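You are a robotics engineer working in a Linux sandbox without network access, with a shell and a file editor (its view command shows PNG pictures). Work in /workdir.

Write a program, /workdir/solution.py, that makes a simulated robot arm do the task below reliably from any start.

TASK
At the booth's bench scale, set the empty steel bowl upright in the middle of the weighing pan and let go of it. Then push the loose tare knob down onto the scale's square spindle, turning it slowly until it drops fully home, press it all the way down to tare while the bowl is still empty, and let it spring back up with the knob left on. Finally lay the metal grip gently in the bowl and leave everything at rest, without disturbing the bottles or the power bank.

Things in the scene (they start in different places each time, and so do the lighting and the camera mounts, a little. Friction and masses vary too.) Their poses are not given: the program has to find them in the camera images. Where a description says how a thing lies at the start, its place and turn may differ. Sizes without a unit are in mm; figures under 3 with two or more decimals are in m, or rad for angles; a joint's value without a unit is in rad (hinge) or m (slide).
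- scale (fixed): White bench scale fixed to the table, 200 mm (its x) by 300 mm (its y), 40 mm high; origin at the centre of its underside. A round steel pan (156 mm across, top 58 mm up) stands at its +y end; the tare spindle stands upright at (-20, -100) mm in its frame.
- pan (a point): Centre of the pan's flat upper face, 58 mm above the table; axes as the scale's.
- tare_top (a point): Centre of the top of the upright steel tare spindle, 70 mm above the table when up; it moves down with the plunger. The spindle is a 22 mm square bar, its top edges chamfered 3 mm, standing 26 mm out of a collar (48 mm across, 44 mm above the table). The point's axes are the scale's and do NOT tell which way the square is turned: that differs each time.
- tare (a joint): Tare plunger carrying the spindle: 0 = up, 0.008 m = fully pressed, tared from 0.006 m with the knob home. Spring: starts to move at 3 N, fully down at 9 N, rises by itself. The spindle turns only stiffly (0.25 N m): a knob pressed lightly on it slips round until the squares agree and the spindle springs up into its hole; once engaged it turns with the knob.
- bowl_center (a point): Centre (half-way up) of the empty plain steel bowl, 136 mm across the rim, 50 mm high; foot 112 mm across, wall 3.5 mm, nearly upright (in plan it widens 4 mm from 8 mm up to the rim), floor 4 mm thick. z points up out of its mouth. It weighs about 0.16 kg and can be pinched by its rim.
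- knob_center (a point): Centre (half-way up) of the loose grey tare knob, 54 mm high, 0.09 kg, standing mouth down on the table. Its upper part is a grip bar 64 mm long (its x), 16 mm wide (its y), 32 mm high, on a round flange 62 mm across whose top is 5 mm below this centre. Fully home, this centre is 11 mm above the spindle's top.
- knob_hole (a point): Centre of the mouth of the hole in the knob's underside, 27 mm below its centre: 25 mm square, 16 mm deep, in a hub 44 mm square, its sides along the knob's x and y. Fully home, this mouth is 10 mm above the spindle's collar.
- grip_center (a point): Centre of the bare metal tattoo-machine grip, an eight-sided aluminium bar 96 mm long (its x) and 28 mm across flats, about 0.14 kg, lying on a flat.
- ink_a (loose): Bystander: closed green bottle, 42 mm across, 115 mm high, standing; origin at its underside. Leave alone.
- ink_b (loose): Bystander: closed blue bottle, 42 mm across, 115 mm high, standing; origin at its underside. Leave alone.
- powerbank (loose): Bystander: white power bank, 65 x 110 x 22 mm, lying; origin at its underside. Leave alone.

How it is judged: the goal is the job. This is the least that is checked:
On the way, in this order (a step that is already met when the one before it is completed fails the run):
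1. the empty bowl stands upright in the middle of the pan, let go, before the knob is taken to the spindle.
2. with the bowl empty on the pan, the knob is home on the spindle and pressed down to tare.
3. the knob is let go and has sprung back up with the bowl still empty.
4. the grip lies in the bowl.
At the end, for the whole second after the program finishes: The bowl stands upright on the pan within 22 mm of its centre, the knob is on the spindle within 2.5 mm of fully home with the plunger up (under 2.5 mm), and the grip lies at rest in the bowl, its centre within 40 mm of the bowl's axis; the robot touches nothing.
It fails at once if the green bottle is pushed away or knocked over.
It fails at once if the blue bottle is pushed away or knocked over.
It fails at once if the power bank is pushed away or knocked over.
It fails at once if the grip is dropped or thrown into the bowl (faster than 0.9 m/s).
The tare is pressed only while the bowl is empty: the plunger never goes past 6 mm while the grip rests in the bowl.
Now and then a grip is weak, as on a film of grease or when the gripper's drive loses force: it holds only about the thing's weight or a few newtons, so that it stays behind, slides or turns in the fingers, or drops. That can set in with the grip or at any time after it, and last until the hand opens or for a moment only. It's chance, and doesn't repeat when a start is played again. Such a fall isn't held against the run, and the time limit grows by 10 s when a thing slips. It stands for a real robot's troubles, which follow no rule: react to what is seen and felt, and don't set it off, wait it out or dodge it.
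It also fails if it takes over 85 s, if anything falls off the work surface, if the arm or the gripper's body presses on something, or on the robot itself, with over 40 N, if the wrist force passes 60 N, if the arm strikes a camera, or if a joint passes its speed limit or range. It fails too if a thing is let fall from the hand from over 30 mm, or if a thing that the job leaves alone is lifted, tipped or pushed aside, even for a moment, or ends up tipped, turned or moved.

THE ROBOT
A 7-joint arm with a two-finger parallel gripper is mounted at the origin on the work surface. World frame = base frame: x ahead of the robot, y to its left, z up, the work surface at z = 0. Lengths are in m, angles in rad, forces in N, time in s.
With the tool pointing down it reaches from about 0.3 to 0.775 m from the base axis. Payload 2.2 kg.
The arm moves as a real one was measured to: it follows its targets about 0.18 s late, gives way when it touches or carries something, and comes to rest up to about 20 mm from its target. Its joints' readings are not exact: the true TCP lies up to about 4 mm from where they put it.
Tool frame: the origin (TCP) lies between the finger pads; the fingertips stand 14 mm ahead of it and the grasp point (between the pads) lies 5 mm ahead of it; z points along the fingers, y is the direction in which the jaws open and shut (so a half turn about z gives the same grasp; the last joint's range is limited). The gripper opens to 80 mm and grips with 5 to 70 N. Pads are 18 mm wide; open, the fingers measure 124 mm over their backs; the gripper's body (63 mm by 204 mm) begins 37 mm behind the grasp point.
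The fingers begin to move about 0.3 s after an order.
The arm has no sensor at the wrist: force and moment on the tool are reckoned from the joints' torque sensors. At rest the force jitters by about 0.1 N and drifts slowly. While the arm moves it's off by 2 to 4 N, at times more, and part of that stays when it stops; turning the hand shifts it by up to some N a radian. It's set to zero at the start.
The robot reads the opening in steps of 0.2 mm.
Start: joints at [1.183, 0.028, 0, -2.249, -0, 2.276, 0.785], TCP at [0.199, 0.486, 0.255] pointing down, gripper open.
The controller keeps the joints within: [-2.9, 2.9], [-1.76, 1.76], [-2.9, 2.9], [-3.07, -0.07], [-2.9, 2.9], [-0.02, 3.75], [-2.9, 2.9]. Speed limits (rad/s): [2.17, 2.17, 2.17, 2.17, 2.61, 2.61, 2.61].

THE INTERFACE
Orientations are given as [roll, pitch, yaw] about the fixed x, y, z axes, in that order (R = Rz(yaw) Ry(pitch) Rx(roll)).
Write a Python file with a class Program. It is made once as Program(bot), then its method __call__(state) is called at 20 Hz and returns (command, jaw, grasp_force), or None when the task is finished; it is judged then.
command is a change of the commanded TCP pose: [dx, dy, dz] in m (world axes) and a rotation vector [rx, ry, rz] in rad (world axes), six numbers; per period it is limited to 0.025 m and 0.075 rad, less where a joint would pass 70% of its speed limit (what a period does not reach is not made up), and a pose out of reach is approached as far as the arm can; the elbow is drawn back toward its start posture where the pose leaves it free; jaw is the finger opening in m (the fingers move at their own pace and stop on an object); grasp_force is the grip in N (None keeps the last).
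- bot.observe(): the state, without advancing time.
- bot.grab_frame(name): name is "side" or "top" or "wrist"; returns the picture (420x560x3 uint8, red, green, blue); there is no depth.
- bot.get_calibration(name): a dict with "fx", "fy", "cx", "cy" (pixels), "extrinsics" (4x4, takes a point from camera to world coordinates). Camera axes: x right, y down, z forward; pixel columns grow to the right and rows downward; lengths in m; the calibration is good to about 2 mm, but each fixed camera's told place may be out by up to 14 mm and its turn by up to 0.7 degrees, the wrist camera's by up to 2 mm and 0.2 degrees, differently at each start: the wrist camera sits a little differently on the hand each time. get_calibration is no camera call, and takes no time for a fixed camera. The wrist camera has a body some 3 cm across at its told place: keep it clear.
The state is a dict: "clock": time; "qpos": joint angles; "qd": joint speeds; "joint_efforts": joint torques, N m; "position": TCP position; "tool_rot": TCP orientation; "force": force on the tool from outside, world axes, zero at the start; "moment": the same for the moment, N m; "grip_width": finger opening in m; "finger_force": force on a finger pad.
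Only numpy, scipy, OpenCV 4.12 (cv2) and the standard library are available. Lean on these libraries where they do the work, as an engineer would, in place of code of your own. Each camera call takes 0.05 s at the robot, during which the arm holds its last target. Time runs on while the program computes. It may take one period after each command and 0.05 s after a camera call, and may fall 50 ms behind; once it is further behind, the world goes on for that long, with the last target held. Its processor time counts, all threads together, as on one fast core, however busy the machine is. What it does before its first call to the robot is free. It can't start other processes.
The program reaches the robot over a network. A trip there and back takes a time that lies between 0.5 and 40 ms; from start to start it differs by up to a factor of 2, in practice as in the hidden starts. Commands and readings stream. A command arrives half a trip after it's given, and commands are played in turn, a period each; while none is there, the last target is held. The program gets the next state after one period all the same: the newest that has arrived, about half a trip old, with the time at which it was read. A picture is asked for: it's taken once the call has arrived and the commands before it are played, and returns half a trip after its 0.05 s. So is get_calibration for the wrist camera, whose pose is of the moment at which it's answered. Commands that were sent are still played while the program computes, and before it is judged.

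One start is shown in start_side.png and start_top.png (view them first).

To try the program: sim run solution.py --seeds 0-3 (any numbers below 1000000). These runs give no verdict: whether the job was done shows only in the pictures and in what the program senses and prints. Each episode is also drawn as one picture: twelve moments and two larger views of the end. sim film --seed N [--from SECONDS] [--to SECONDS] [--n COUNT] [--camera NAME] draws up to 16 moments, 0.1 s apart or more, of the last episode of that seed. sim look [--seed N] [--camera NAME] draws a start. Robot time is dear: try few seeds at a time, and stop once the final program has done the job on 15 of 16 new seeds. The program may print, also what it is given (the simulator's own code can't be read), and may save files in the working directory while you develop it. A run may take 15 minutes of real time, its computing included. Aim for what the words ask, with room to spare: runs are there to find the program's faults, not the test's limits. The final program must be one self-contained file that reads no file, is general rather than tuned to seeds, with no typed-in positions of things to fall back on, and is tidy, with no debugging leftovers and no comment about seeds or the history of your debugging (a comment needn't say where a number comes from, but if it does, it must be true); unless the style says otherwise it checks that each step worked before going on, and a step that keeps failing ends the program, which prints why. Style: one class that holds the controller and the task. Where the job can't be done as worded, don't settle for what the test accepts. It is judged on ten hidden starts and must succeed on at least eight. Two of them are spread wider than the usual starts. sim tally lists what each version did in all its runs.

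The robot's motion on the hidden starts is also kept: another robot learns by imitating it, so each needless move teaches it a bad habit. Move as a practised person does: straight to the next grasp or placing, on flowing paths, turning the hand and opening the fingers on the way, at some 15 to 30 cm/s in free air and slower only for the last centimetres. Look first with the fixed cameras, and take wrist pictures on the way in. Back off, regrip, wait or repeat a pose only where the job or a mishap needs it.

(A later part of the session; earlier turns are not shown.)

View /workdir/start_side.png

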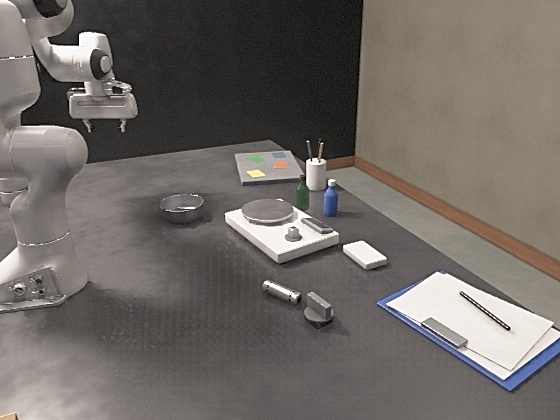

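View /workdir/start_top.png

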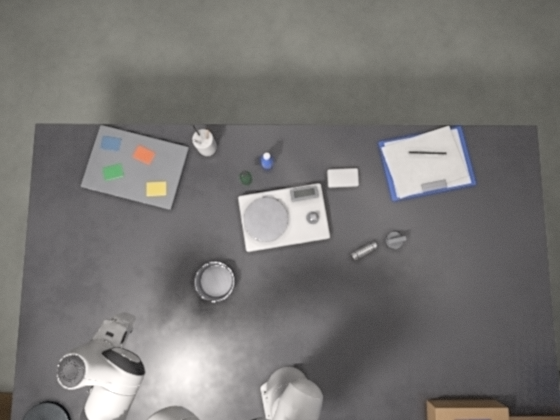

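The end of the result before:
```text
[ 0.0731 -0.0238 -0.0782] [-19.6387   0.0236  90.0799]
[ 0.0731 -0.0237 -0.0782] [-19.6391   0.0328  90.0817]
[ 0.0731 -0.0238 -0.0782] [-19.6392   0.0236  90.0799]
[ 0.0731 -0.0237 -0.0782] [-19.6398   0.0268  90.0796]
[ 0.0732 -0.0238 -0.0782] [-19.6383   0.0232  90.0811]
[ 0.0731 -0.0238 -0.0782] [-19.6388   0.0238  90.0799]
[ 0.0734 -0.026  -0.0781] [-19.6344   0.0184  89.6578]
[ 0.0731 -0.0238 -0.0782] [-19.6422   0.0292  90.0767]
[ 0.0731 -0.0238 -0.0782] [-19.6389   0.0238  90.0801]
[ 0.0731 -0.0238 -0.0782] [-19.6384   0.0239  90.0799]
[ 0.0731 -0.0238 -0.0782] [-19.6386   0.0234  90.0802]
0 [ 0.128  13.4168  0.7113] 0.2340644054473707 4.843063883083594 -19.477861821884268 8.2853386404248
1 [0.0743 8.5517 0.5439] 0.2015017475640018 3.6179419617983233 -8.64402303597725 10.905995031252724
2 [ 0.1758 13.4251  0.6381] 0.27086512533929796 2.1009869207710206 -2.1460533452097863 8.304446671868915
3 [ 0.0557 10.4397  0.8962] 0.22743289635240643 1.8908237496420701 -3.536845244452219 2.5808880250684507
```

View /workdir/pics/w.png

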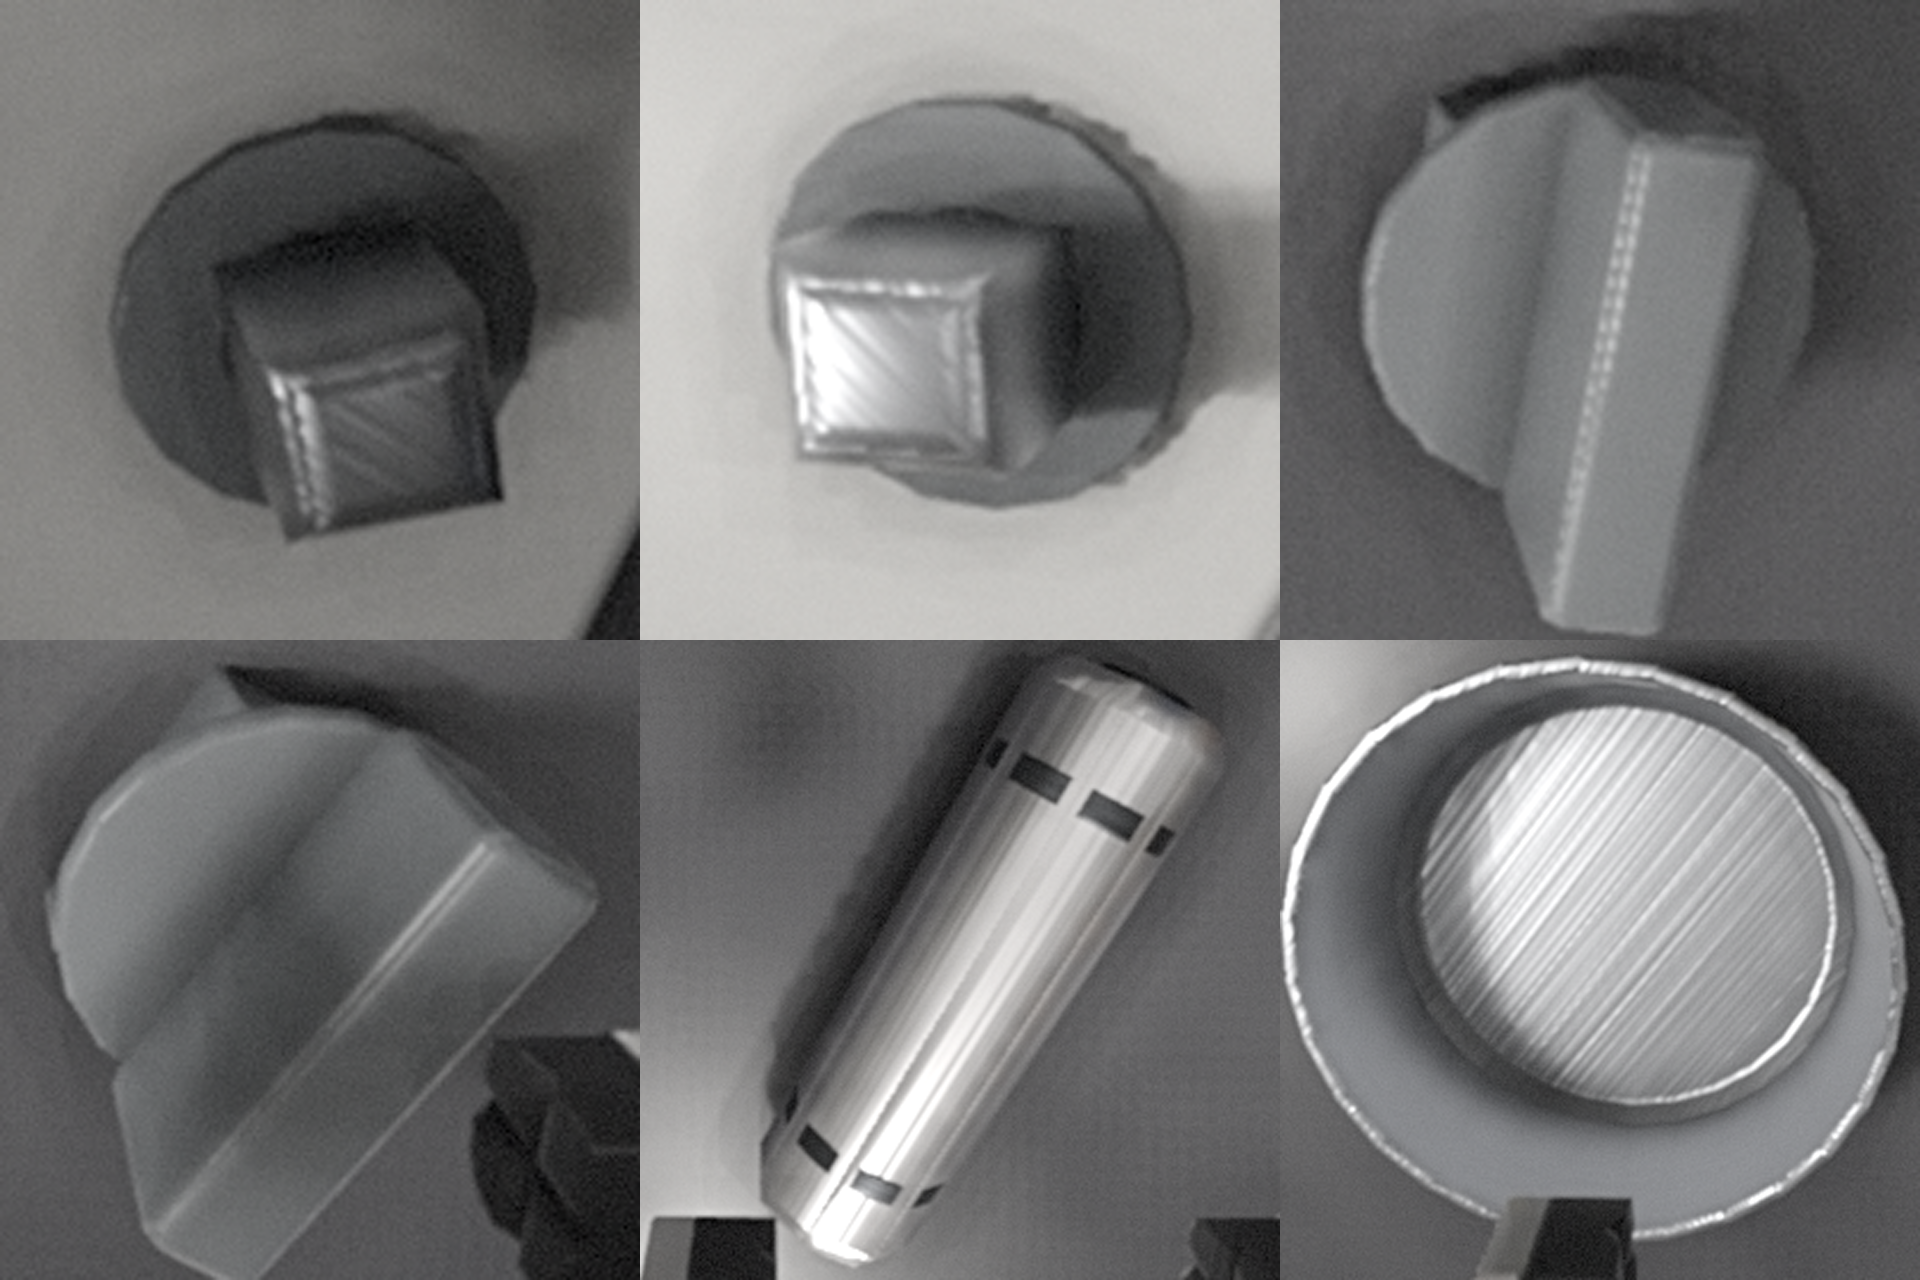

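```bash
cd /workdir; cat > an2.py <<'E'
import pickle,cv2,numpy as np
log,pics=pickle.load(open('data/probe1.pkl','rb'))
def rect(k,z,c0,yaw,half=.17,res=.0004):
    im,c=pics[k][:2];E=c['extrinsics'];n=int(2*half/res)
    v,u=np.mgrid[:n,:n]; x=half-v*res; y=half-u*res
    W=np.stack([c0[0]+np.cos(yaw)*x-np.sin(yaw)*y,c0[1]+np.sin(yaw)*x+np.cos(yaw)*y,x*0+z],-1)
    C=(W-E[:3,3])@E[:3,:3]; m=(C[...,:2]/C[...,2:]*c['fx']+[c['cx'],c['cy']]).astype('f')
    o=cv2.remap(im[...,::-1].copy(),m,None,cv2.INTER_CUBIC)
    g=o.copy()
    for a in np.arange(-.16,.161,.02):
        i=int(round((half-a)/res)); cv2.line(g,(i,0),(i,n),(0,255,255) if abs(a)>1e-6 else (0,0,255)); cv2.line(g,(0,i),(n,i),(0,255,255) if abs(a)>1e-6 else (0,0,255))
    return cv2.addWeighted(o,.8,g,.2,0)
a=[rect(1,.038,(.57,-.03),-.24),rect(1,.058,(.57,-.03),-.24),rect(2,.038,(.57,-.03),-.24),rect(2,.052,(.57,-.03),-.24)]
b=[rect(0,.05,(.53,.475),0,.085,.0002),rect(0,.004,(.53,.475),0,.085,.0002),rect(10,.026,(.375,-.24),1.5,.085,.0002),rect(9,.026,(.375,-.24),1.5,.085,.0002)]
cv2.imwrite('pics/w.png',np.vstack([np.hstack(a[:2]),np.hstack(a[2:])]))
cv2.imwrite('pics/w2.png',np.vstack([np.hstack(b[:2]),np.hstack(b[2:])]))
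E
python3 an2.py
```

View /workdir/pics/w.png

View /workdir/pics/w2.png

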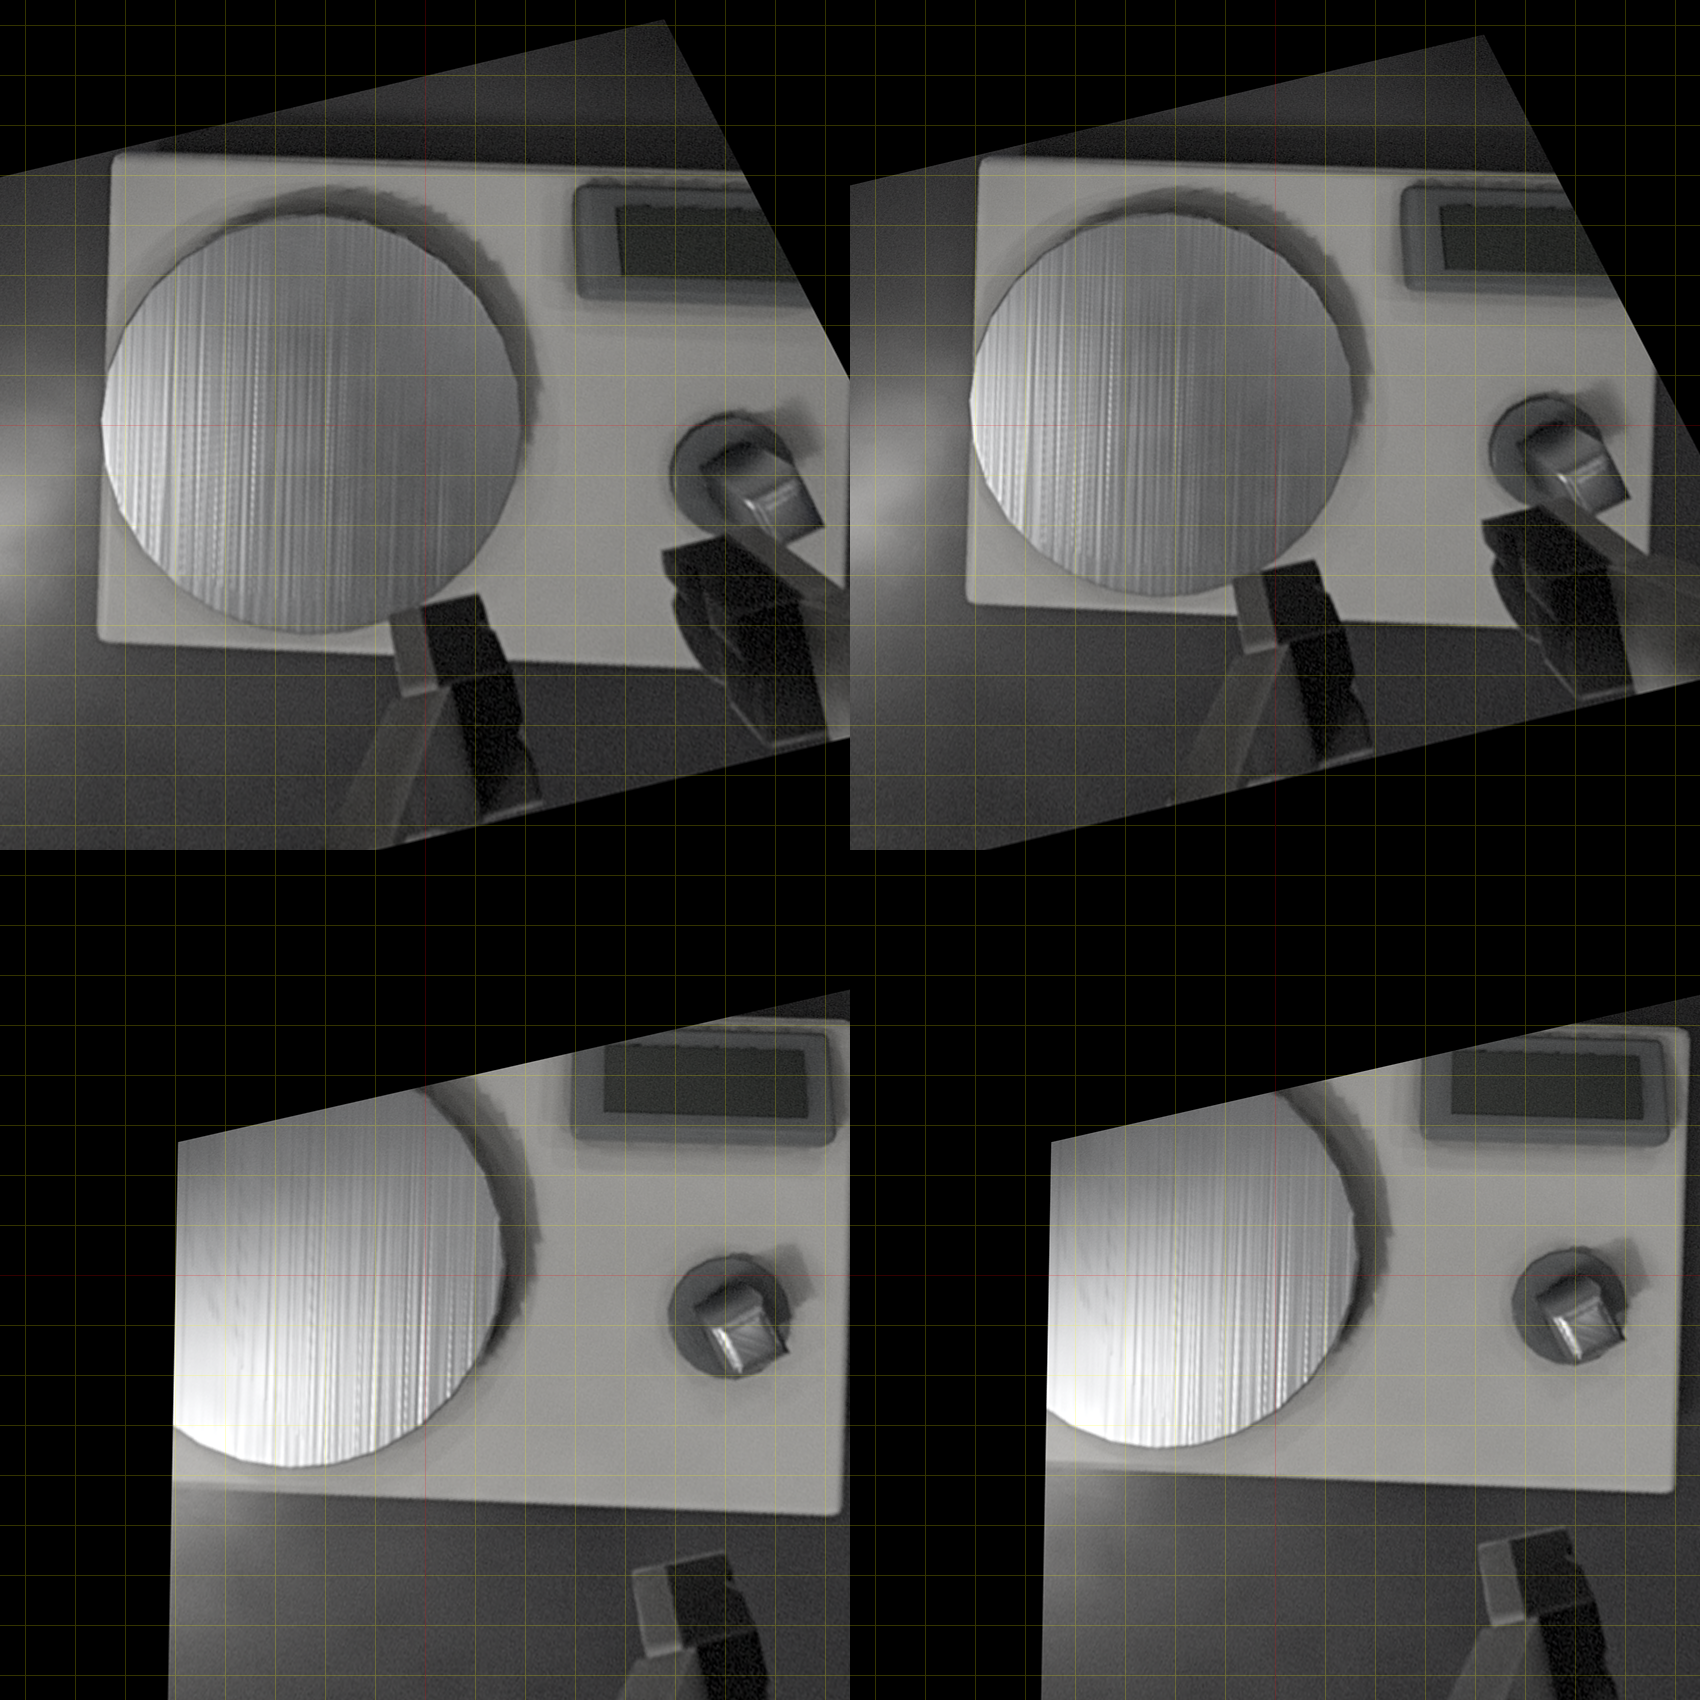

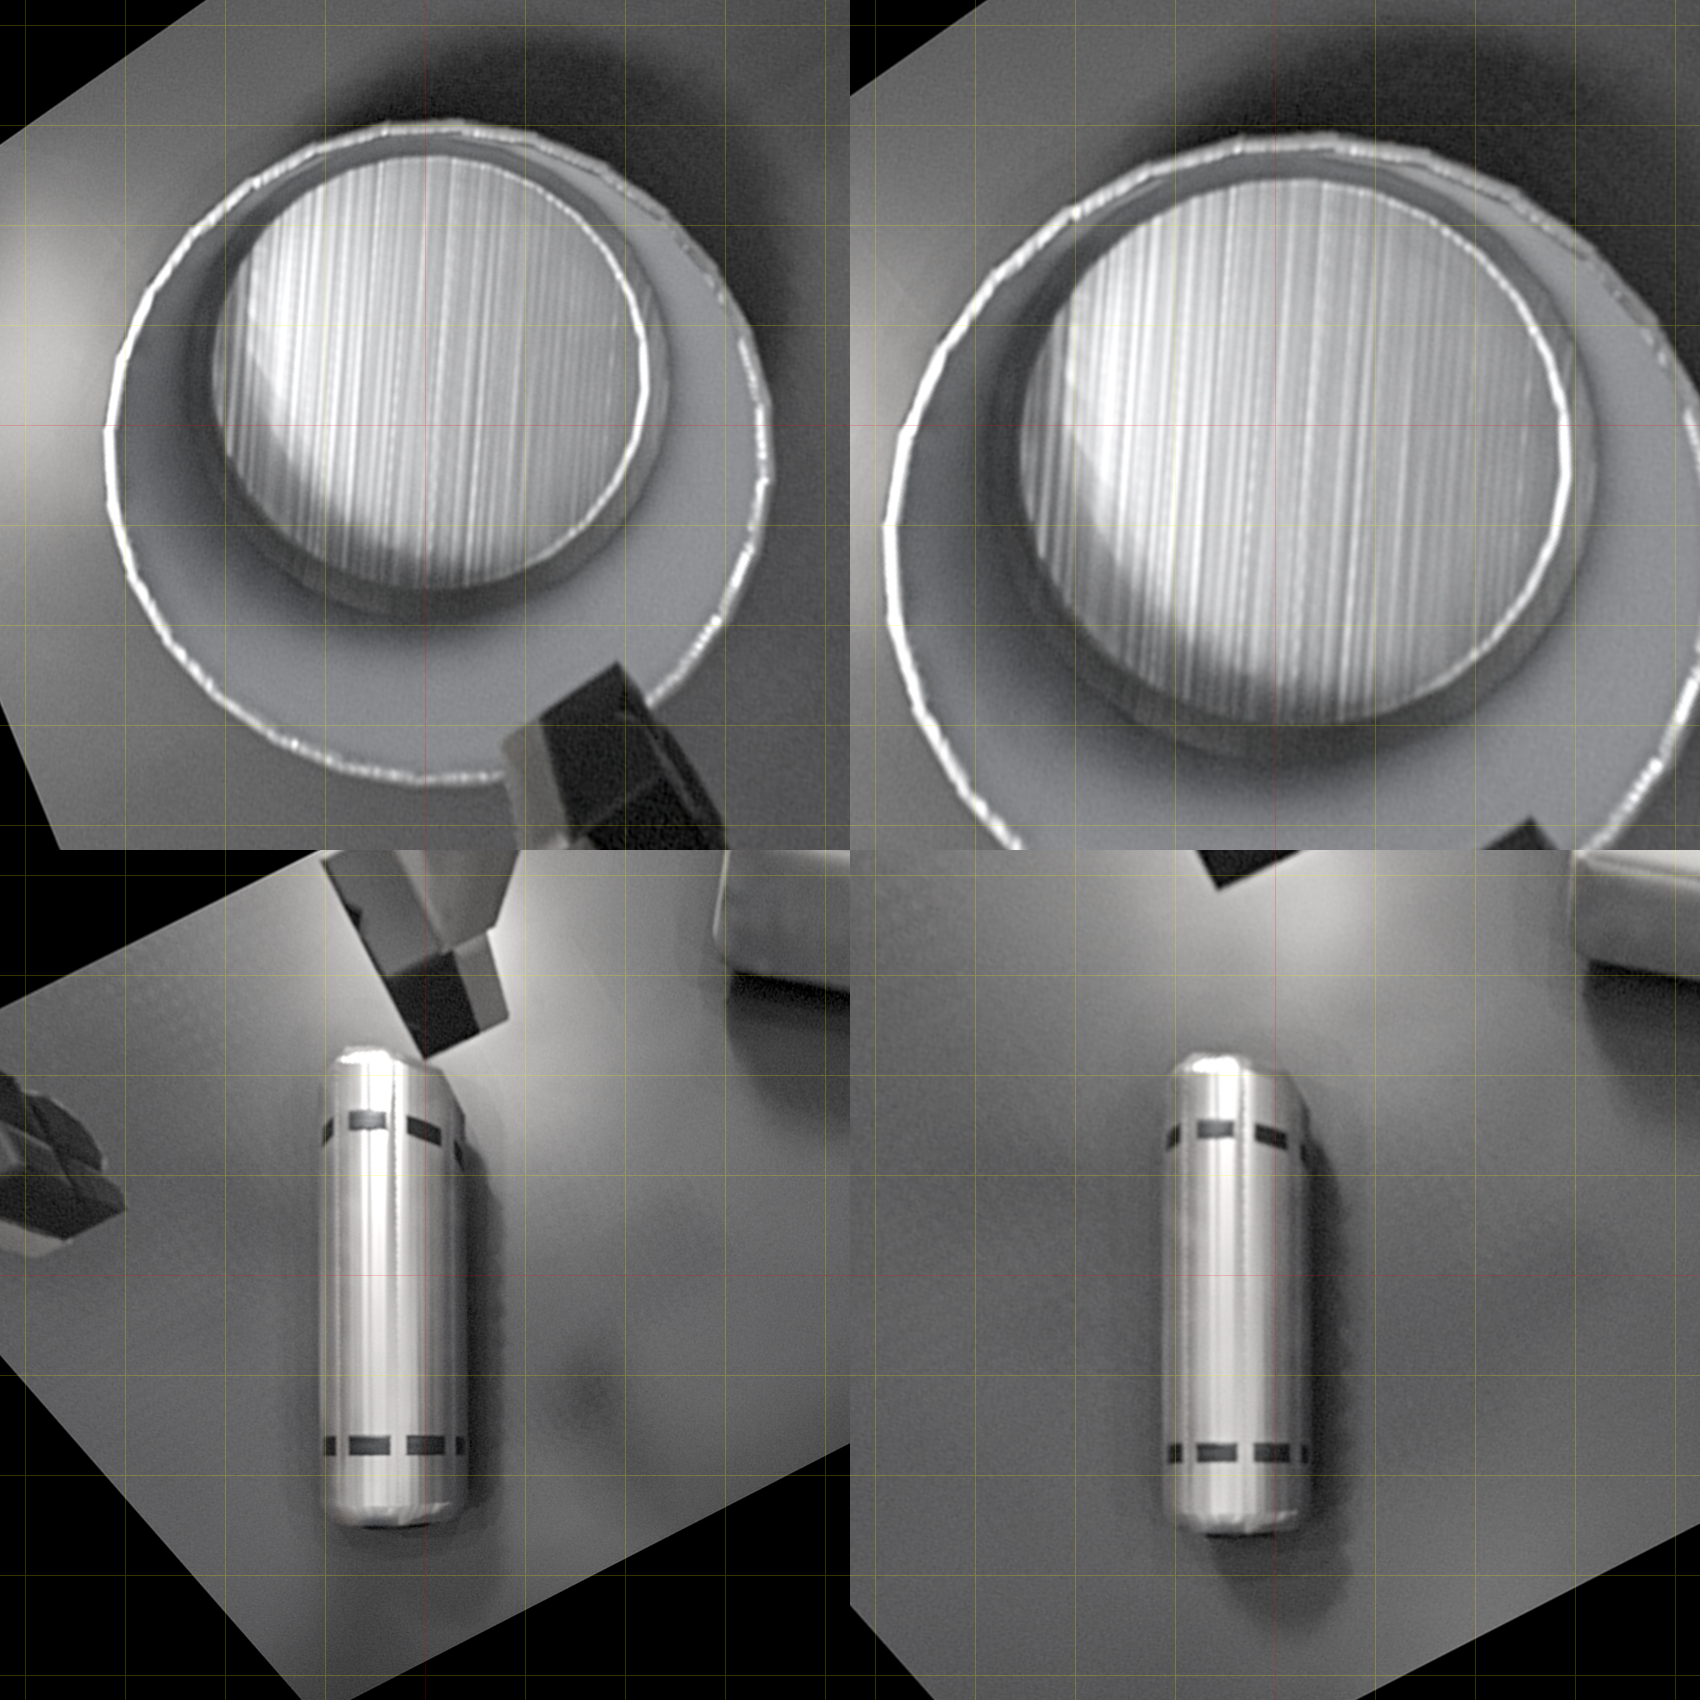

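```bash
cd /workdir; cat > vis.py <<'E'
from collections import namedtuple

import cv2
import numpy as np
from scipy.optimize import least_squares
from scipy.spatial import ConvexHull
from scipy.spatial.transform import Rotation

cv2.setNumThreads(1)

MM = 1e-3
PAN = np.array([0, 70, 58]) * MM            # in the scale's frame
SPINDLE = np.array([-20, -100, 0]) * MM     # in the scale's frame

# ---------------------------------------------------------------- geometry


def frame(position, yaw=0.0):
    """4x4 pose of an upright thing."""
    c, s = np.cos(yaw), np.sin(yaw)
    x, y, z = position
    return np.array([[c, -s, 0, x], [s, c, 0, y], [0, 0, 1, z], [0, 0, 0, 1]])


def rigid(position, rotation):
    pose = frame(position)
    pose[:3, :3] = rotation.as_matrix()
    return pose


def carry(pose, points):
    return np.asarray(points) @ pose[:3, :3].T + pose[:3, 3]


def yaw_of(pose):
    return np.arctan2(pose[1, 0], pose[0, 0])


def wrap(angle, period=2 * np.pi):
    return (angle + period / 2) % period - period / 2


def grid(radius, step):
    """Plane offsets that fill a disc."""
    ticks = np.arange(-(radius // step), radius // step + 1) * step
    offsets = np.stack(np.meshgrid(ticks, ticks), -1).reshape(-1, 2)
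    return offsets[np.hypot(*offsets.T) <= radius + 1e-9]


# ------------------------------------------------------------- edge models
# Written in mm, with the origin on the thing's underside.

Model = namedtuple("Model", "points tangents solids")


def circle(radius, z, centre=(0, 0), count=24):
    a = np.arange(count) * 2 * np.pi / count
    return np.c_[centre[0] + radius * np.cos(a), centre[1] + radius * np.sin(a), np.full(count, z)]


def rectangle(half_x, half_y, z, centre=(0, 0)):
    signs = np.array([[1, 1], [-1, 1], [-1, -1], [1, -1]])
    return np.c_[centre + signs * [half_x, half_y], np.full(4, z)]


def ring(radius, z, count, centre=(0, 0)):
    points = circle(radius, z, centre, count)
    return np.c_[points, np.cross([0, 0, 1], points - [*centre, z]) / radius]


def line(start, end, step):
    start, span = np.array(start, float), np.subtract(end, start)
    length = np.linalg.norm(span)
    count = max(1, round(length / step))
    points = start + np.outer((np.arange(count) + 1) / (count + 1), span)
    return np.c_[points, np.tile(span / length, (count, 1))]


def outline(corners, step):
    return np.vstack([line(a, b, step) for a, b in zip(corners, np.roll(corners, -1, 0))])


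def model(edges, solids=()):
    """Points on edges with their directions, and convex solids that can hide them."""
    edges = np.vstack(edges)
    faces = [np.unique(ConvexHull(np.vstack(s) * MM).equations.round(6), axis=0) for s in solids]
    return Model(edges[:, :3] * MM, edges[:, 3:], faces)


def octagon(x, apothem):
    a = (np.arange(8) + 0.5) * np.pi / 4
    radius = apothem / np.cos(np.pi / 8)
    return np.c_[np.full(8, x), radius * np.cos(a), 14 + radius * np.sin(a)]


PAN_XY, SPINDLE_XY = PAN[:2] / MM, SPINDLE[:2] / MM
SCALE = model(
    [outline(rectangle(99, 149, 39), 10), ring(78, 57.5, 40, PAN_XY), ring(24, 43.5, 32, SPINDLE_XY)],
    [[circle(77, 50, PAN_XY), circle(77, 57, PAN_XY)], [circle(15, 44, SPINDLE_XY), circle(15, 68, SPINDLE_XY)]])
SQUARE = model(
    [outline(rectangle(8, 8, 70), 2), outline(rectangle(11, 11, 67), 2), outline(rectangle(11, 11, 44), 4)]
    + [line(c, c + [0, 0, 23], 4) for c in rectangle(11, 11, 44)],
    [[rectangle(11, 11, 44), rectangle(11, 11, 67), rectangle(8, 8, 70)]])
BOWL = model([ring(67.5, 49.5, 60), ring(65, 49.5, 60), ring(55, 4, 40)])
RIM = model([ring(68, 49, 40), ring(63, 50, 40)])
KNOB = model(
    [ring(30.5, 21.5, 48), outline(rectangle(31.5, 7.5, 53.5), 3), outline(rectangle(22, 22, 0), 8)]
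    + [line(c, c + [0, 0, 31], 6) for c in rectangle(31.5, 7.5, 22)],
    [[rectangle(31.5, 7.5, 22), rectangle(31.5, 7.5, 53.5)], [circle(30.5, 17), circle(30.5, 21.5)],
     [rectangle(22, 22, 0), rectangle(22, 22, 17)]])
GRIP = model(
    [line([-44, y, z], [44, y, z], 5) for y in (-14, 14) for z in (19.8,)]
    + [outline(octagon(x, 14), 4) for x in (-35, -31, 31, 35)]
    + [outline(octagon(x, 11.5), 4) for x in (-47.5, 47.5)],
    [[octagon(-44, 14), octagon(44, 14), octagon(-47.5, 11.5), octagon(47.5, 11.5)]])

# ------------------------------------------------------------------ vision

View = namedtuple("View", "pose focal centre slope field free")


def make_view(image, lens, pose, blockers=()):
    """Edge maps of a picture. Blockers are point sets whose hulls hide the scene."""
    grey = cv2.GaussianBlur(cv2.cvtColor(image, cv2.COLOR_RGB2GRAY).astype(np.float32), (0, 0), 0.8)
    free = np.zeros(grey.shape, np.uint8)
    free[3:-3, 3:-3] = 1
    view = View(pose, np.array([lens["fx"], lens["fy"]]), np.array([lens["cx"], lens["cy"]]), None, None, free)
    for points in blockers:
        cv2.fillConvexPoly(free, cv2.convexHull(project(view, points).round().astype(np.int32)), 0)
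    gx, gy = (cv2.Sobel(grey, cv2.CV_32F, *order, scale=1 / 8) for order in ((1, 0), (0, 1)))
    power = gx * gx + gy * gy
    weight = free / (power + 12 * np.median(power[::6, ::6]) + 0.1)
    # The field holds the doubled edge angle, so that it is blind to which side is the brighter.
    field = cv2.merge([(gx * gx - gy * gy) * weight, 2 * gx * gy * weight])
    return view._replace(slope=cv2.merge([gx, gy]), field=field)


def project(view, points):
    local = (np.asarray(points) - view.pose[:3, 3]) @ view.pose[:3, :3]
    return local[..., :2] / np.maximum(local[..., 2:], 0.01) * view.focal + view.centre


def sample(image, pixels):
    return cv2.remap(image, pixels.astype(np.float32), None, cv2.INTER_LINEAR)


def facing(view, shape, pose):
    """The model's points that its own solids do not hide, and their normals in the picture."""
    rays = carry(np.linalg.inv(pose), view.pose[:3, 3]) - shape.points
    seen = np.ones(len(rays), bool)
    for faces in shape.solids:
        rate = rays @ faces[:, :3].T
        reach = -(shape.points @ faces[:, :3].T + faces[:, 3] + 0.3 * MM) / np.where(rate == 0, 1e-12, rate)
        seen &= np.where(rate < 0, reach, 0).max(1) >= np.where(rate >= 0, reach, 1).min(1)
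    points = shape.points[seen]
    along = project(view, carry(pose, points + shape.tangents[seen] * MM)) - project(view, carry(pose, points))
    return points, along[:, ::-1] * [1, -1] / (np.hypot(*along.T)[:, None] + 1e-9)


def search(view, shape, centre, offsets, yaws, step, most=70):
    """Try an upright model at centre + offsets and at all yaws. Returns the best score and pose."""
    depth = np.linalg.norm(centre - view.pose[:3, 3])
    field = cv2.GaussianBlur(view.field, (0, 0), max(0.3, 0.45 * step * view.focal[0] / depth))
    shifts = (offsets @ view.pose[:2, :3]).astype(np.float32)
    best = -np.inf, None
    for yaw in yaws:
        pose = frame(centre, yaw)
        points, normals = facing(view, shape, pose)
        stride = -(-len(points) // most)
        points, (nx, ny) = points[::stride], normals[::stride].T
        local = ((carry(pose, points) - view.pose[:3, 3]) @ view.pose[:3, :3]).astype(np.float32)
        x, y, z = (shifts[:, None, i] + local[:, i] for i in range(3))
        u, v = (a / z * float(f) + float(c) for a, f, c in zip((x, y), view.focal, view.centre))
        wanted = np.c_[nx * nx - ny * ny, 2 * nx * ny].astype(np.float32).ravel()
        scores = cv2.remap(field, u, v, cv2.INTER_LINEAR).reshape(len(shifts), -1) @ wanted / len(points)
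        if scores.max() > best[0]:
            best = scores.max(), frame(centre + [*offsets[scores.argmax()], 0], yaw)
    return best


def refine(view, shape, start, slack, reaches=(6, 3, 2)):
    """Fit a model to the nearest edges. Slack is the doubt in the start along and about its own axes.

    Returns the share of the visible points that lie on an edge, and the pose.
    """
    slack = np.asarray(slack, float)
    loose = slack > 0

    def moved(values):
        change = np.zeros(6)
        change[loose] = values * slack[loose]
        return start @ rigid(change[:3], Rotation.from_rotvec(change[3:]))

    values, share = np.zeros(loose.sum()), 0.0
    for reach in reaches:
        pose = moved(values)
        points, normals = facing(view, shape, pose)
        pixels = project(view, carry(pose, points))
        seen = sample(view.free, pixels[None])[0] > 0
        if seen.sum() < 15:
            return 0.0, start
        points, normals, pixels = points[seen], normals[seen], pixels[seen]
        steps = np.arange(-reach, reach + 0.1, 0.25)
        probes = pixels[:, None] + steps[:, None] * normals[:, None]
        doubled = np.c_[normals[:, 0] ** 2 - normals[:, 1] ** 2, 2 * normals.prod(1)]
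        agree = np.einsum("nkc,nc->nk", sample(view.field, probes), doubled).clip(0)
        strength = np.abs(np.einsum("nkc,nc->nk", sample(view.slope, probes), normals))
        peak = (strength * agree * np.exp(-0.5 * (steps / reach) ** 2)).argmax(1)
        rows = np.arange(len(peak))
        edges, trust = probes[rows, peak], agree[rows, peak]

        def misses(values):
            return ((project(view, carry(moved(values), points)) - edges) * normals).sum(1)

        values = least_squares(lambda v: np.r_[trust * misses(v) / (0.3 * reach), v], values,
                               loss="soft_l1", max_nfev=5, xtol=1e-3, ftol=1e-3).x
        share = np.mean((trust > 0.4) & (np.abs(misses(values)) < 1.5))
    return share, moved(values)
E
cat > dbg.py <<'E'
import cv2,numpy as np
def draw(V,im,view,shape,pose,col=(0,255,0),k=1):
    p,n=V.facing(view,shape,pose)
    for q in V.project(view,V.carry(pose,p)):
        cv2.circle(im,tuple(np.round(((q+.5)*k-.5)*8).astype(int).clip(-1e5,1e5).astype(int).tolist()),8,col,-1,cv2.LINE_AA,3)
def tile(ims,n):
    ims=list(ims); ims+=[ims[0]*0]*(-len(ims)%n)
    return np.vstack([np.hstack(ims[i:i+n]) for i in range(0,len(ims),n)])
E
cat > t1.py <<'E'
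import pickle,time,vis as V
from vis import *
from dbg import *
log,pics=pickle.load(open('data/probe1.pkl','rb'))
np.set_printoptions(precision=1,suppress=True,linewidth=200)
ims=[]
for k,(im,c,*_) in enumerate(pics):
    t=time.time();v=make_view(im,c,c['extrinsics']); t1=time.time()-t
    o=cv2.resize(im[...,::-1],None,fx=1.15,fy=1.15)
    L=[]
    if k==0: L=[('bowl',BOWL,(.53,.475,0),[0])]
    if k in(1,2,3,4,5,6): L=[('scale',SCALE,(.575,-.045,0),np.arange(-.35,-.2,.02))]
    if k in(6,7,8): L+=[('knob',KNOB,(.534,-.315,0),np.arange(0,3.14,.13))]
    if k in(9,10): L+=[('grip',GRIP,(.37,-.24,0),np.arange(0,3.14,.13))]
    for n,m,c0,ys in L:
        t=time.time();s,p=search(v,m,np.array(c0),grid(.03,.003),ys,.003);t2=time.time()
        sh,p=refine(v,m,p,[.005,.005,.003,0,0,.1 if n!='bowl' else 0]);t3=time.time()
        print(k,n,'%.2f %.2f'%(s,sh),p[:3,3]*1e3,'%.1f'%np.degrees(yaw_of(p)),'ms',np.array([t1,t2-t,t3-t2])*1e3)
        draw(V,o,v,m,p,k=1.15)
        if n=='scale':
            c=carry(p,SPINDLE); s,q=search(v,SQUARE,c,grid(.001,.001),np.arange(0,1.57,.05),.001,200)
            sh,q=refine(v,SQUARE,q,[.001,.001,0,0,0,.1],(2,2));draw(V,o,v,SQUARE,q,(0,0,255),k=1.15)
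            print('      spindle',c*1e3,q[:3,3]*1e3,'%.2f %.2f %.1f'%(s,sh,np.degrees(yaw_of(q))))
    ims.append(o)
cv2.imwrite('pics/w.png',tile(ims,3))
E
OMP_NUM_THREADS=1 python3 t1.py
```

View /workdir/pics/w.png

```text
0 bowl 0.58 0.79 [524.1 471.6  -0.1] 0.0 ms [8.  4.3 9.2]
1 scale 0.40 0.71 [570.9 -51.4  -1. ] -15.7 ms [ 6.1  8.4 10.4]
      spindle [ 524.6 -142.3   -1. ] [ 522.9 -142.9   -1. ] 0.37 0.67 12.9
2 scale 0.35 0.89 [573.1 -52.8  -2. ] -16.0 ms [5.4 9.1 9.5]
      spindle [ 526.4 -143.5   -2. ] [ 527.5 -144.    -2. ] 0.47 0.72 19.1
3 scale 0.19 0.80 [574.  -50.2  -1. ] -15.9 ms [ 5.2  9.7 10.2]
      spindle [ 527.4 -140.9   -1. ] [ 526.3 -141.3   -1. ] 0.41 0.69 12.6
4 scale 0.21 0.78 [573.4 -52.1  -3.2] -15.7 ms [3.3 9.7 9.2]
      spindle [ 527.  -143.    -3.2] [ 526.9 -143.9   -3.2] 0.46 0.65 13.5
5 scale 0.26 0.87 [581.6 -67.1  -0.3] -19.0 ms [5.  9.7 9.9]
      spindle [ 530.1 -155.1   -0.3] [ 530.4 -153.7   -0.3] 0.42 0.65 11.9
6 scale 0.23 0.96 [586.3 -66.8  -0.6] -18.6 ms [3.7 9.4 8.8]
      spindle [ 535.4 -155.2   -0.6] [ 536.4 -155.1   -0.6] 0.46 0.73 11.7
6 knob 0.44 0.75 [ 519.8 -336.     0.7] 172.6 ms [ 3.7 17.7  9.2]
7 knob 0.44 0.91 [ 525.1 -323.5   -1.1] 176.0 ms [ 5.1 17.3  8.9]
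8 knob 0.33 0.89 [ 526.3 -322.9   -0.4] 175.9 ms [ 4.4 20.9 13.5]
9 grip 0.22 0.63 [ 364.8 -241.8   -5.8] 86.7 ms [ 3.7 17.9 12.4]
10 grip 0.22 0.66 [ 366.5 -240.5   -2.5] 86.6 ms [ 4.7 20.8 14.5]
```

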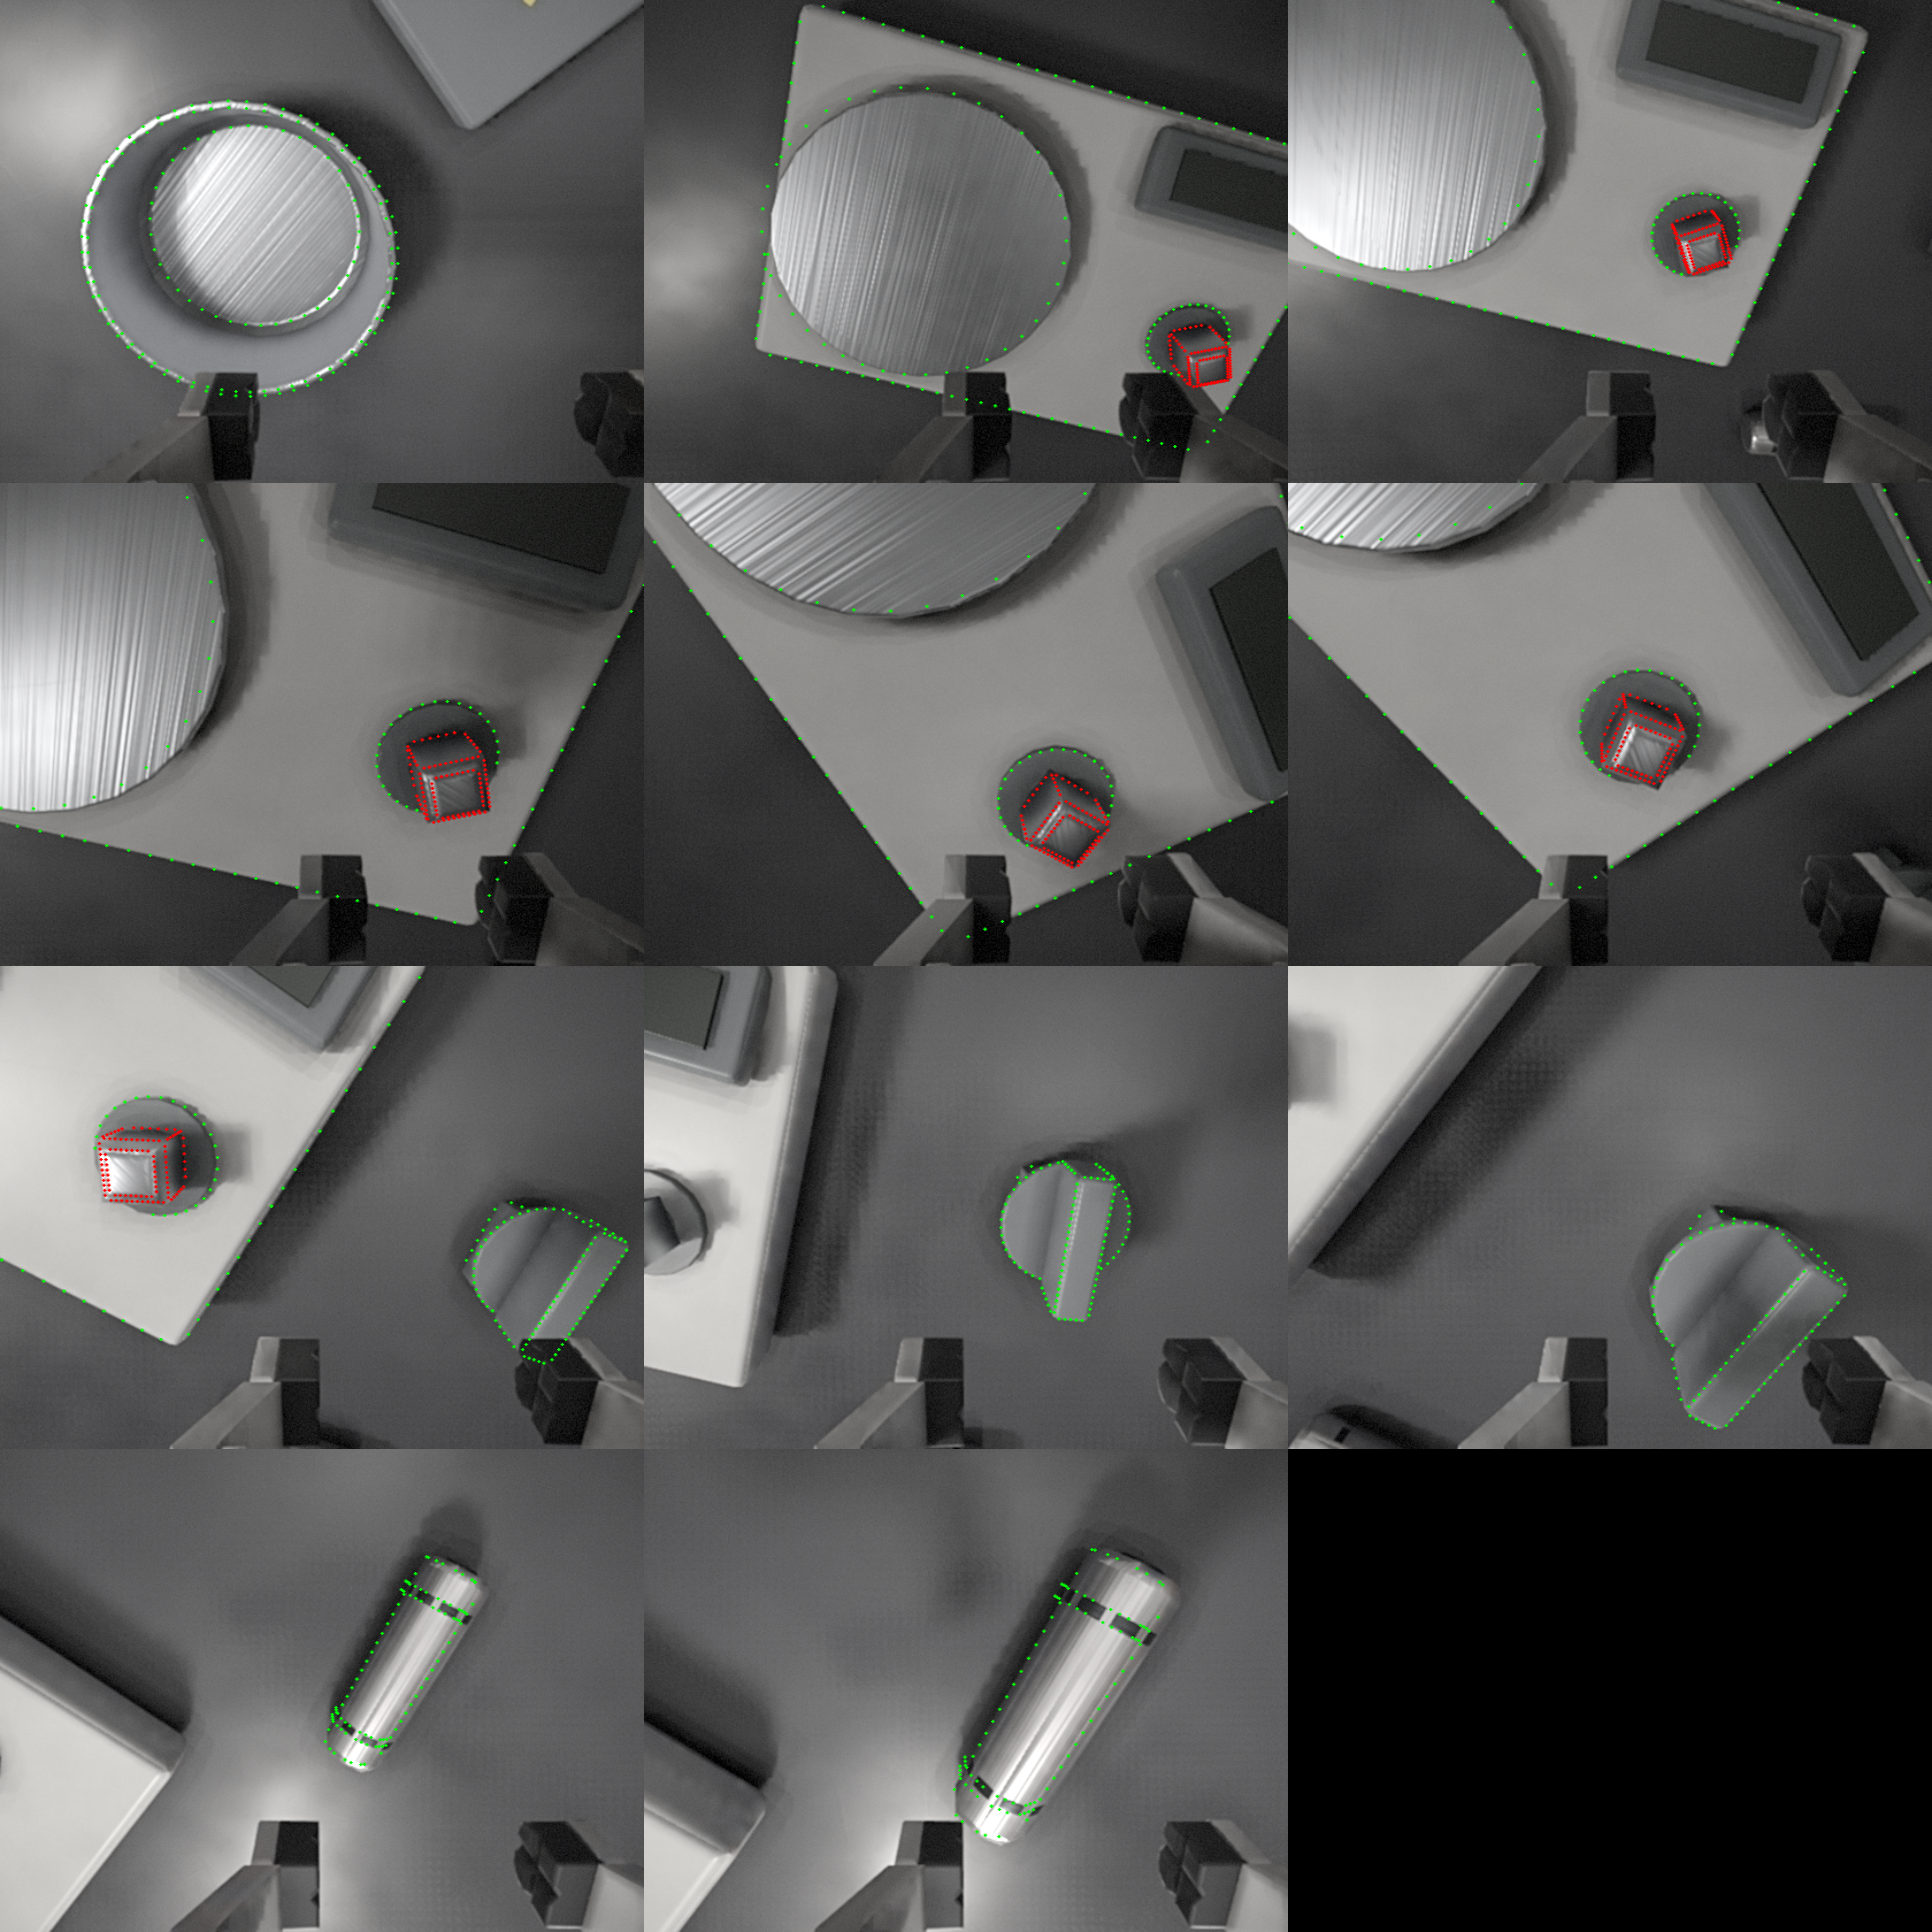

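```bash
cd /workdir; cat > t2.py <<'E'
import pickle,time,vis as V
from vis import *
log,pics=pickle.load(open('data/probe1.pkl','rb'))
np.set_printoptions(precision=3,suppress=True,linewidth=200)
def mk(g):
    py,pr,hx,hy,cr,k1,px=g
    return np.vstack([outline(rectangle(99,149,39),5)[:,:3]*[hx/99,hy/149,1], ring(pr,57.5,80,(px,py))[:,:3], ring(cr,43.5,48,SPINDLE_XY)[:,:3]])*MM
S=model([outline(rectangle(99,149,39),5),ring(78,57.5,80,(0,68)),ring(24,43.5,48,SPINDLE_XY)])
ks=[1,2,3,4,5,6];vs=[];P0=[]
for k in ks:
    im,c=pics[k][:2];v=make_view(im,c,c['extrinsics']);v.free[318:]=0;vs.append(v)
    s,p=search(v,SCALE,np.array((.575,-.055,0)),grid(.03,.003),np.arange(-.35,-.2,.01),.003);P0.append(refine(v,SCALE,p,[.005,.005,.003,0,0,.1])[1])
x=np.r_[68,78,99,149,24,0,0,np.zeros(6*len(ks))]
def pr(x,i):
    d=x[7+6*i:13+6*i];p=P0[i]@rigid(d[:3]*MM,Rotation.from_rotvec(d[3:]*.01));v=vs[i]
    n=(project(v,carry(p,mk(x[:7])))-v.centre)/v.focal
    return n*(1+x[5]*(n**2).sum(1,keepdims=True))*v.focal+v.centre
for it,R in enumerate([6,4,3,3]):
    obs=[]
    for i,v in enumerate(vs):
        q=pr(x,i);_,n=facing(v,S,P0[i]);st=np.arange(-R,R+.1,.2);pb=q[:,None]+st[:,None]*n[:,None]
        g=np.abs(np.einsum('nkc,nc->nk',sample(v.slope,pb),n));j=g.argmax(1);ok=(g.max(1)>4)&(sample(v.free,q[None])[0]>0)&(j>0)&(j<len(st)-1)
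        obs.append((pb[np.arange(len(j)),j],n,ok))
    f=lambda x:np.concatenate([((pr(x,i)-e)*n).sum(1)[ok] for i,(e,n,ok) in enumerate(obs)]+[x[7:].reshape(-1,6)[:,3:5].ravel()*3,[(x[1]-78)*3]])
    r=least_squares(f,x,loss='cauchy',f_scale=.5);x=r.x;print(x[:7],np.median(np.abs(r.fun)))
for i in range(len(ks)):
    d=x[7+6*i:13+6*i];p=P0[i]@rigid(d[:3]*MM,Rotation.from_rotvec(d[3:]*.01));print(carry(p,SPINDLE+[0,0,.044])*1e3,np.degrees(yaw_of(p)),d[3:5]*.57)
E
OMP_NUM_THREADS=1 python3 t2.py
```

```text
[ 65.55   76.906  98.758 148.484  24.12    0.001  -0.391] 0.26489156420751075
[ 65.249  76.597  98.63  148.444  24.104  -0.     -0.918] 0.2784861337587814
[ 65.326  76.658  98.703 148.516  24.116   0.001  -0.855] 0.26442632163877644
[ 65.362  76.642  98.706 148.525  24.123   0.002  -0.872] 0.23604388011920813
[ 525.064 -141.627   43.815] -15.649039433748172 [-0.325 -0.335]
[ 526.788 -143.097   43.142] -15.864909680467157 [-0.488  0.35 ]
[ 527.121 -140.902   43.116] -15.69827416234824 [-0.511  0.181]
[ 528.296 -140.952   43.211] -15.868764845649348 [-0.047 -0.026]
[ 530.089 -154.931   44.185] -19.078752273599818 [-0.422  0.11 ]
[ 535.272 -155.468   44.314] -18.519650705543473 [-0.769 -0.663]
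```

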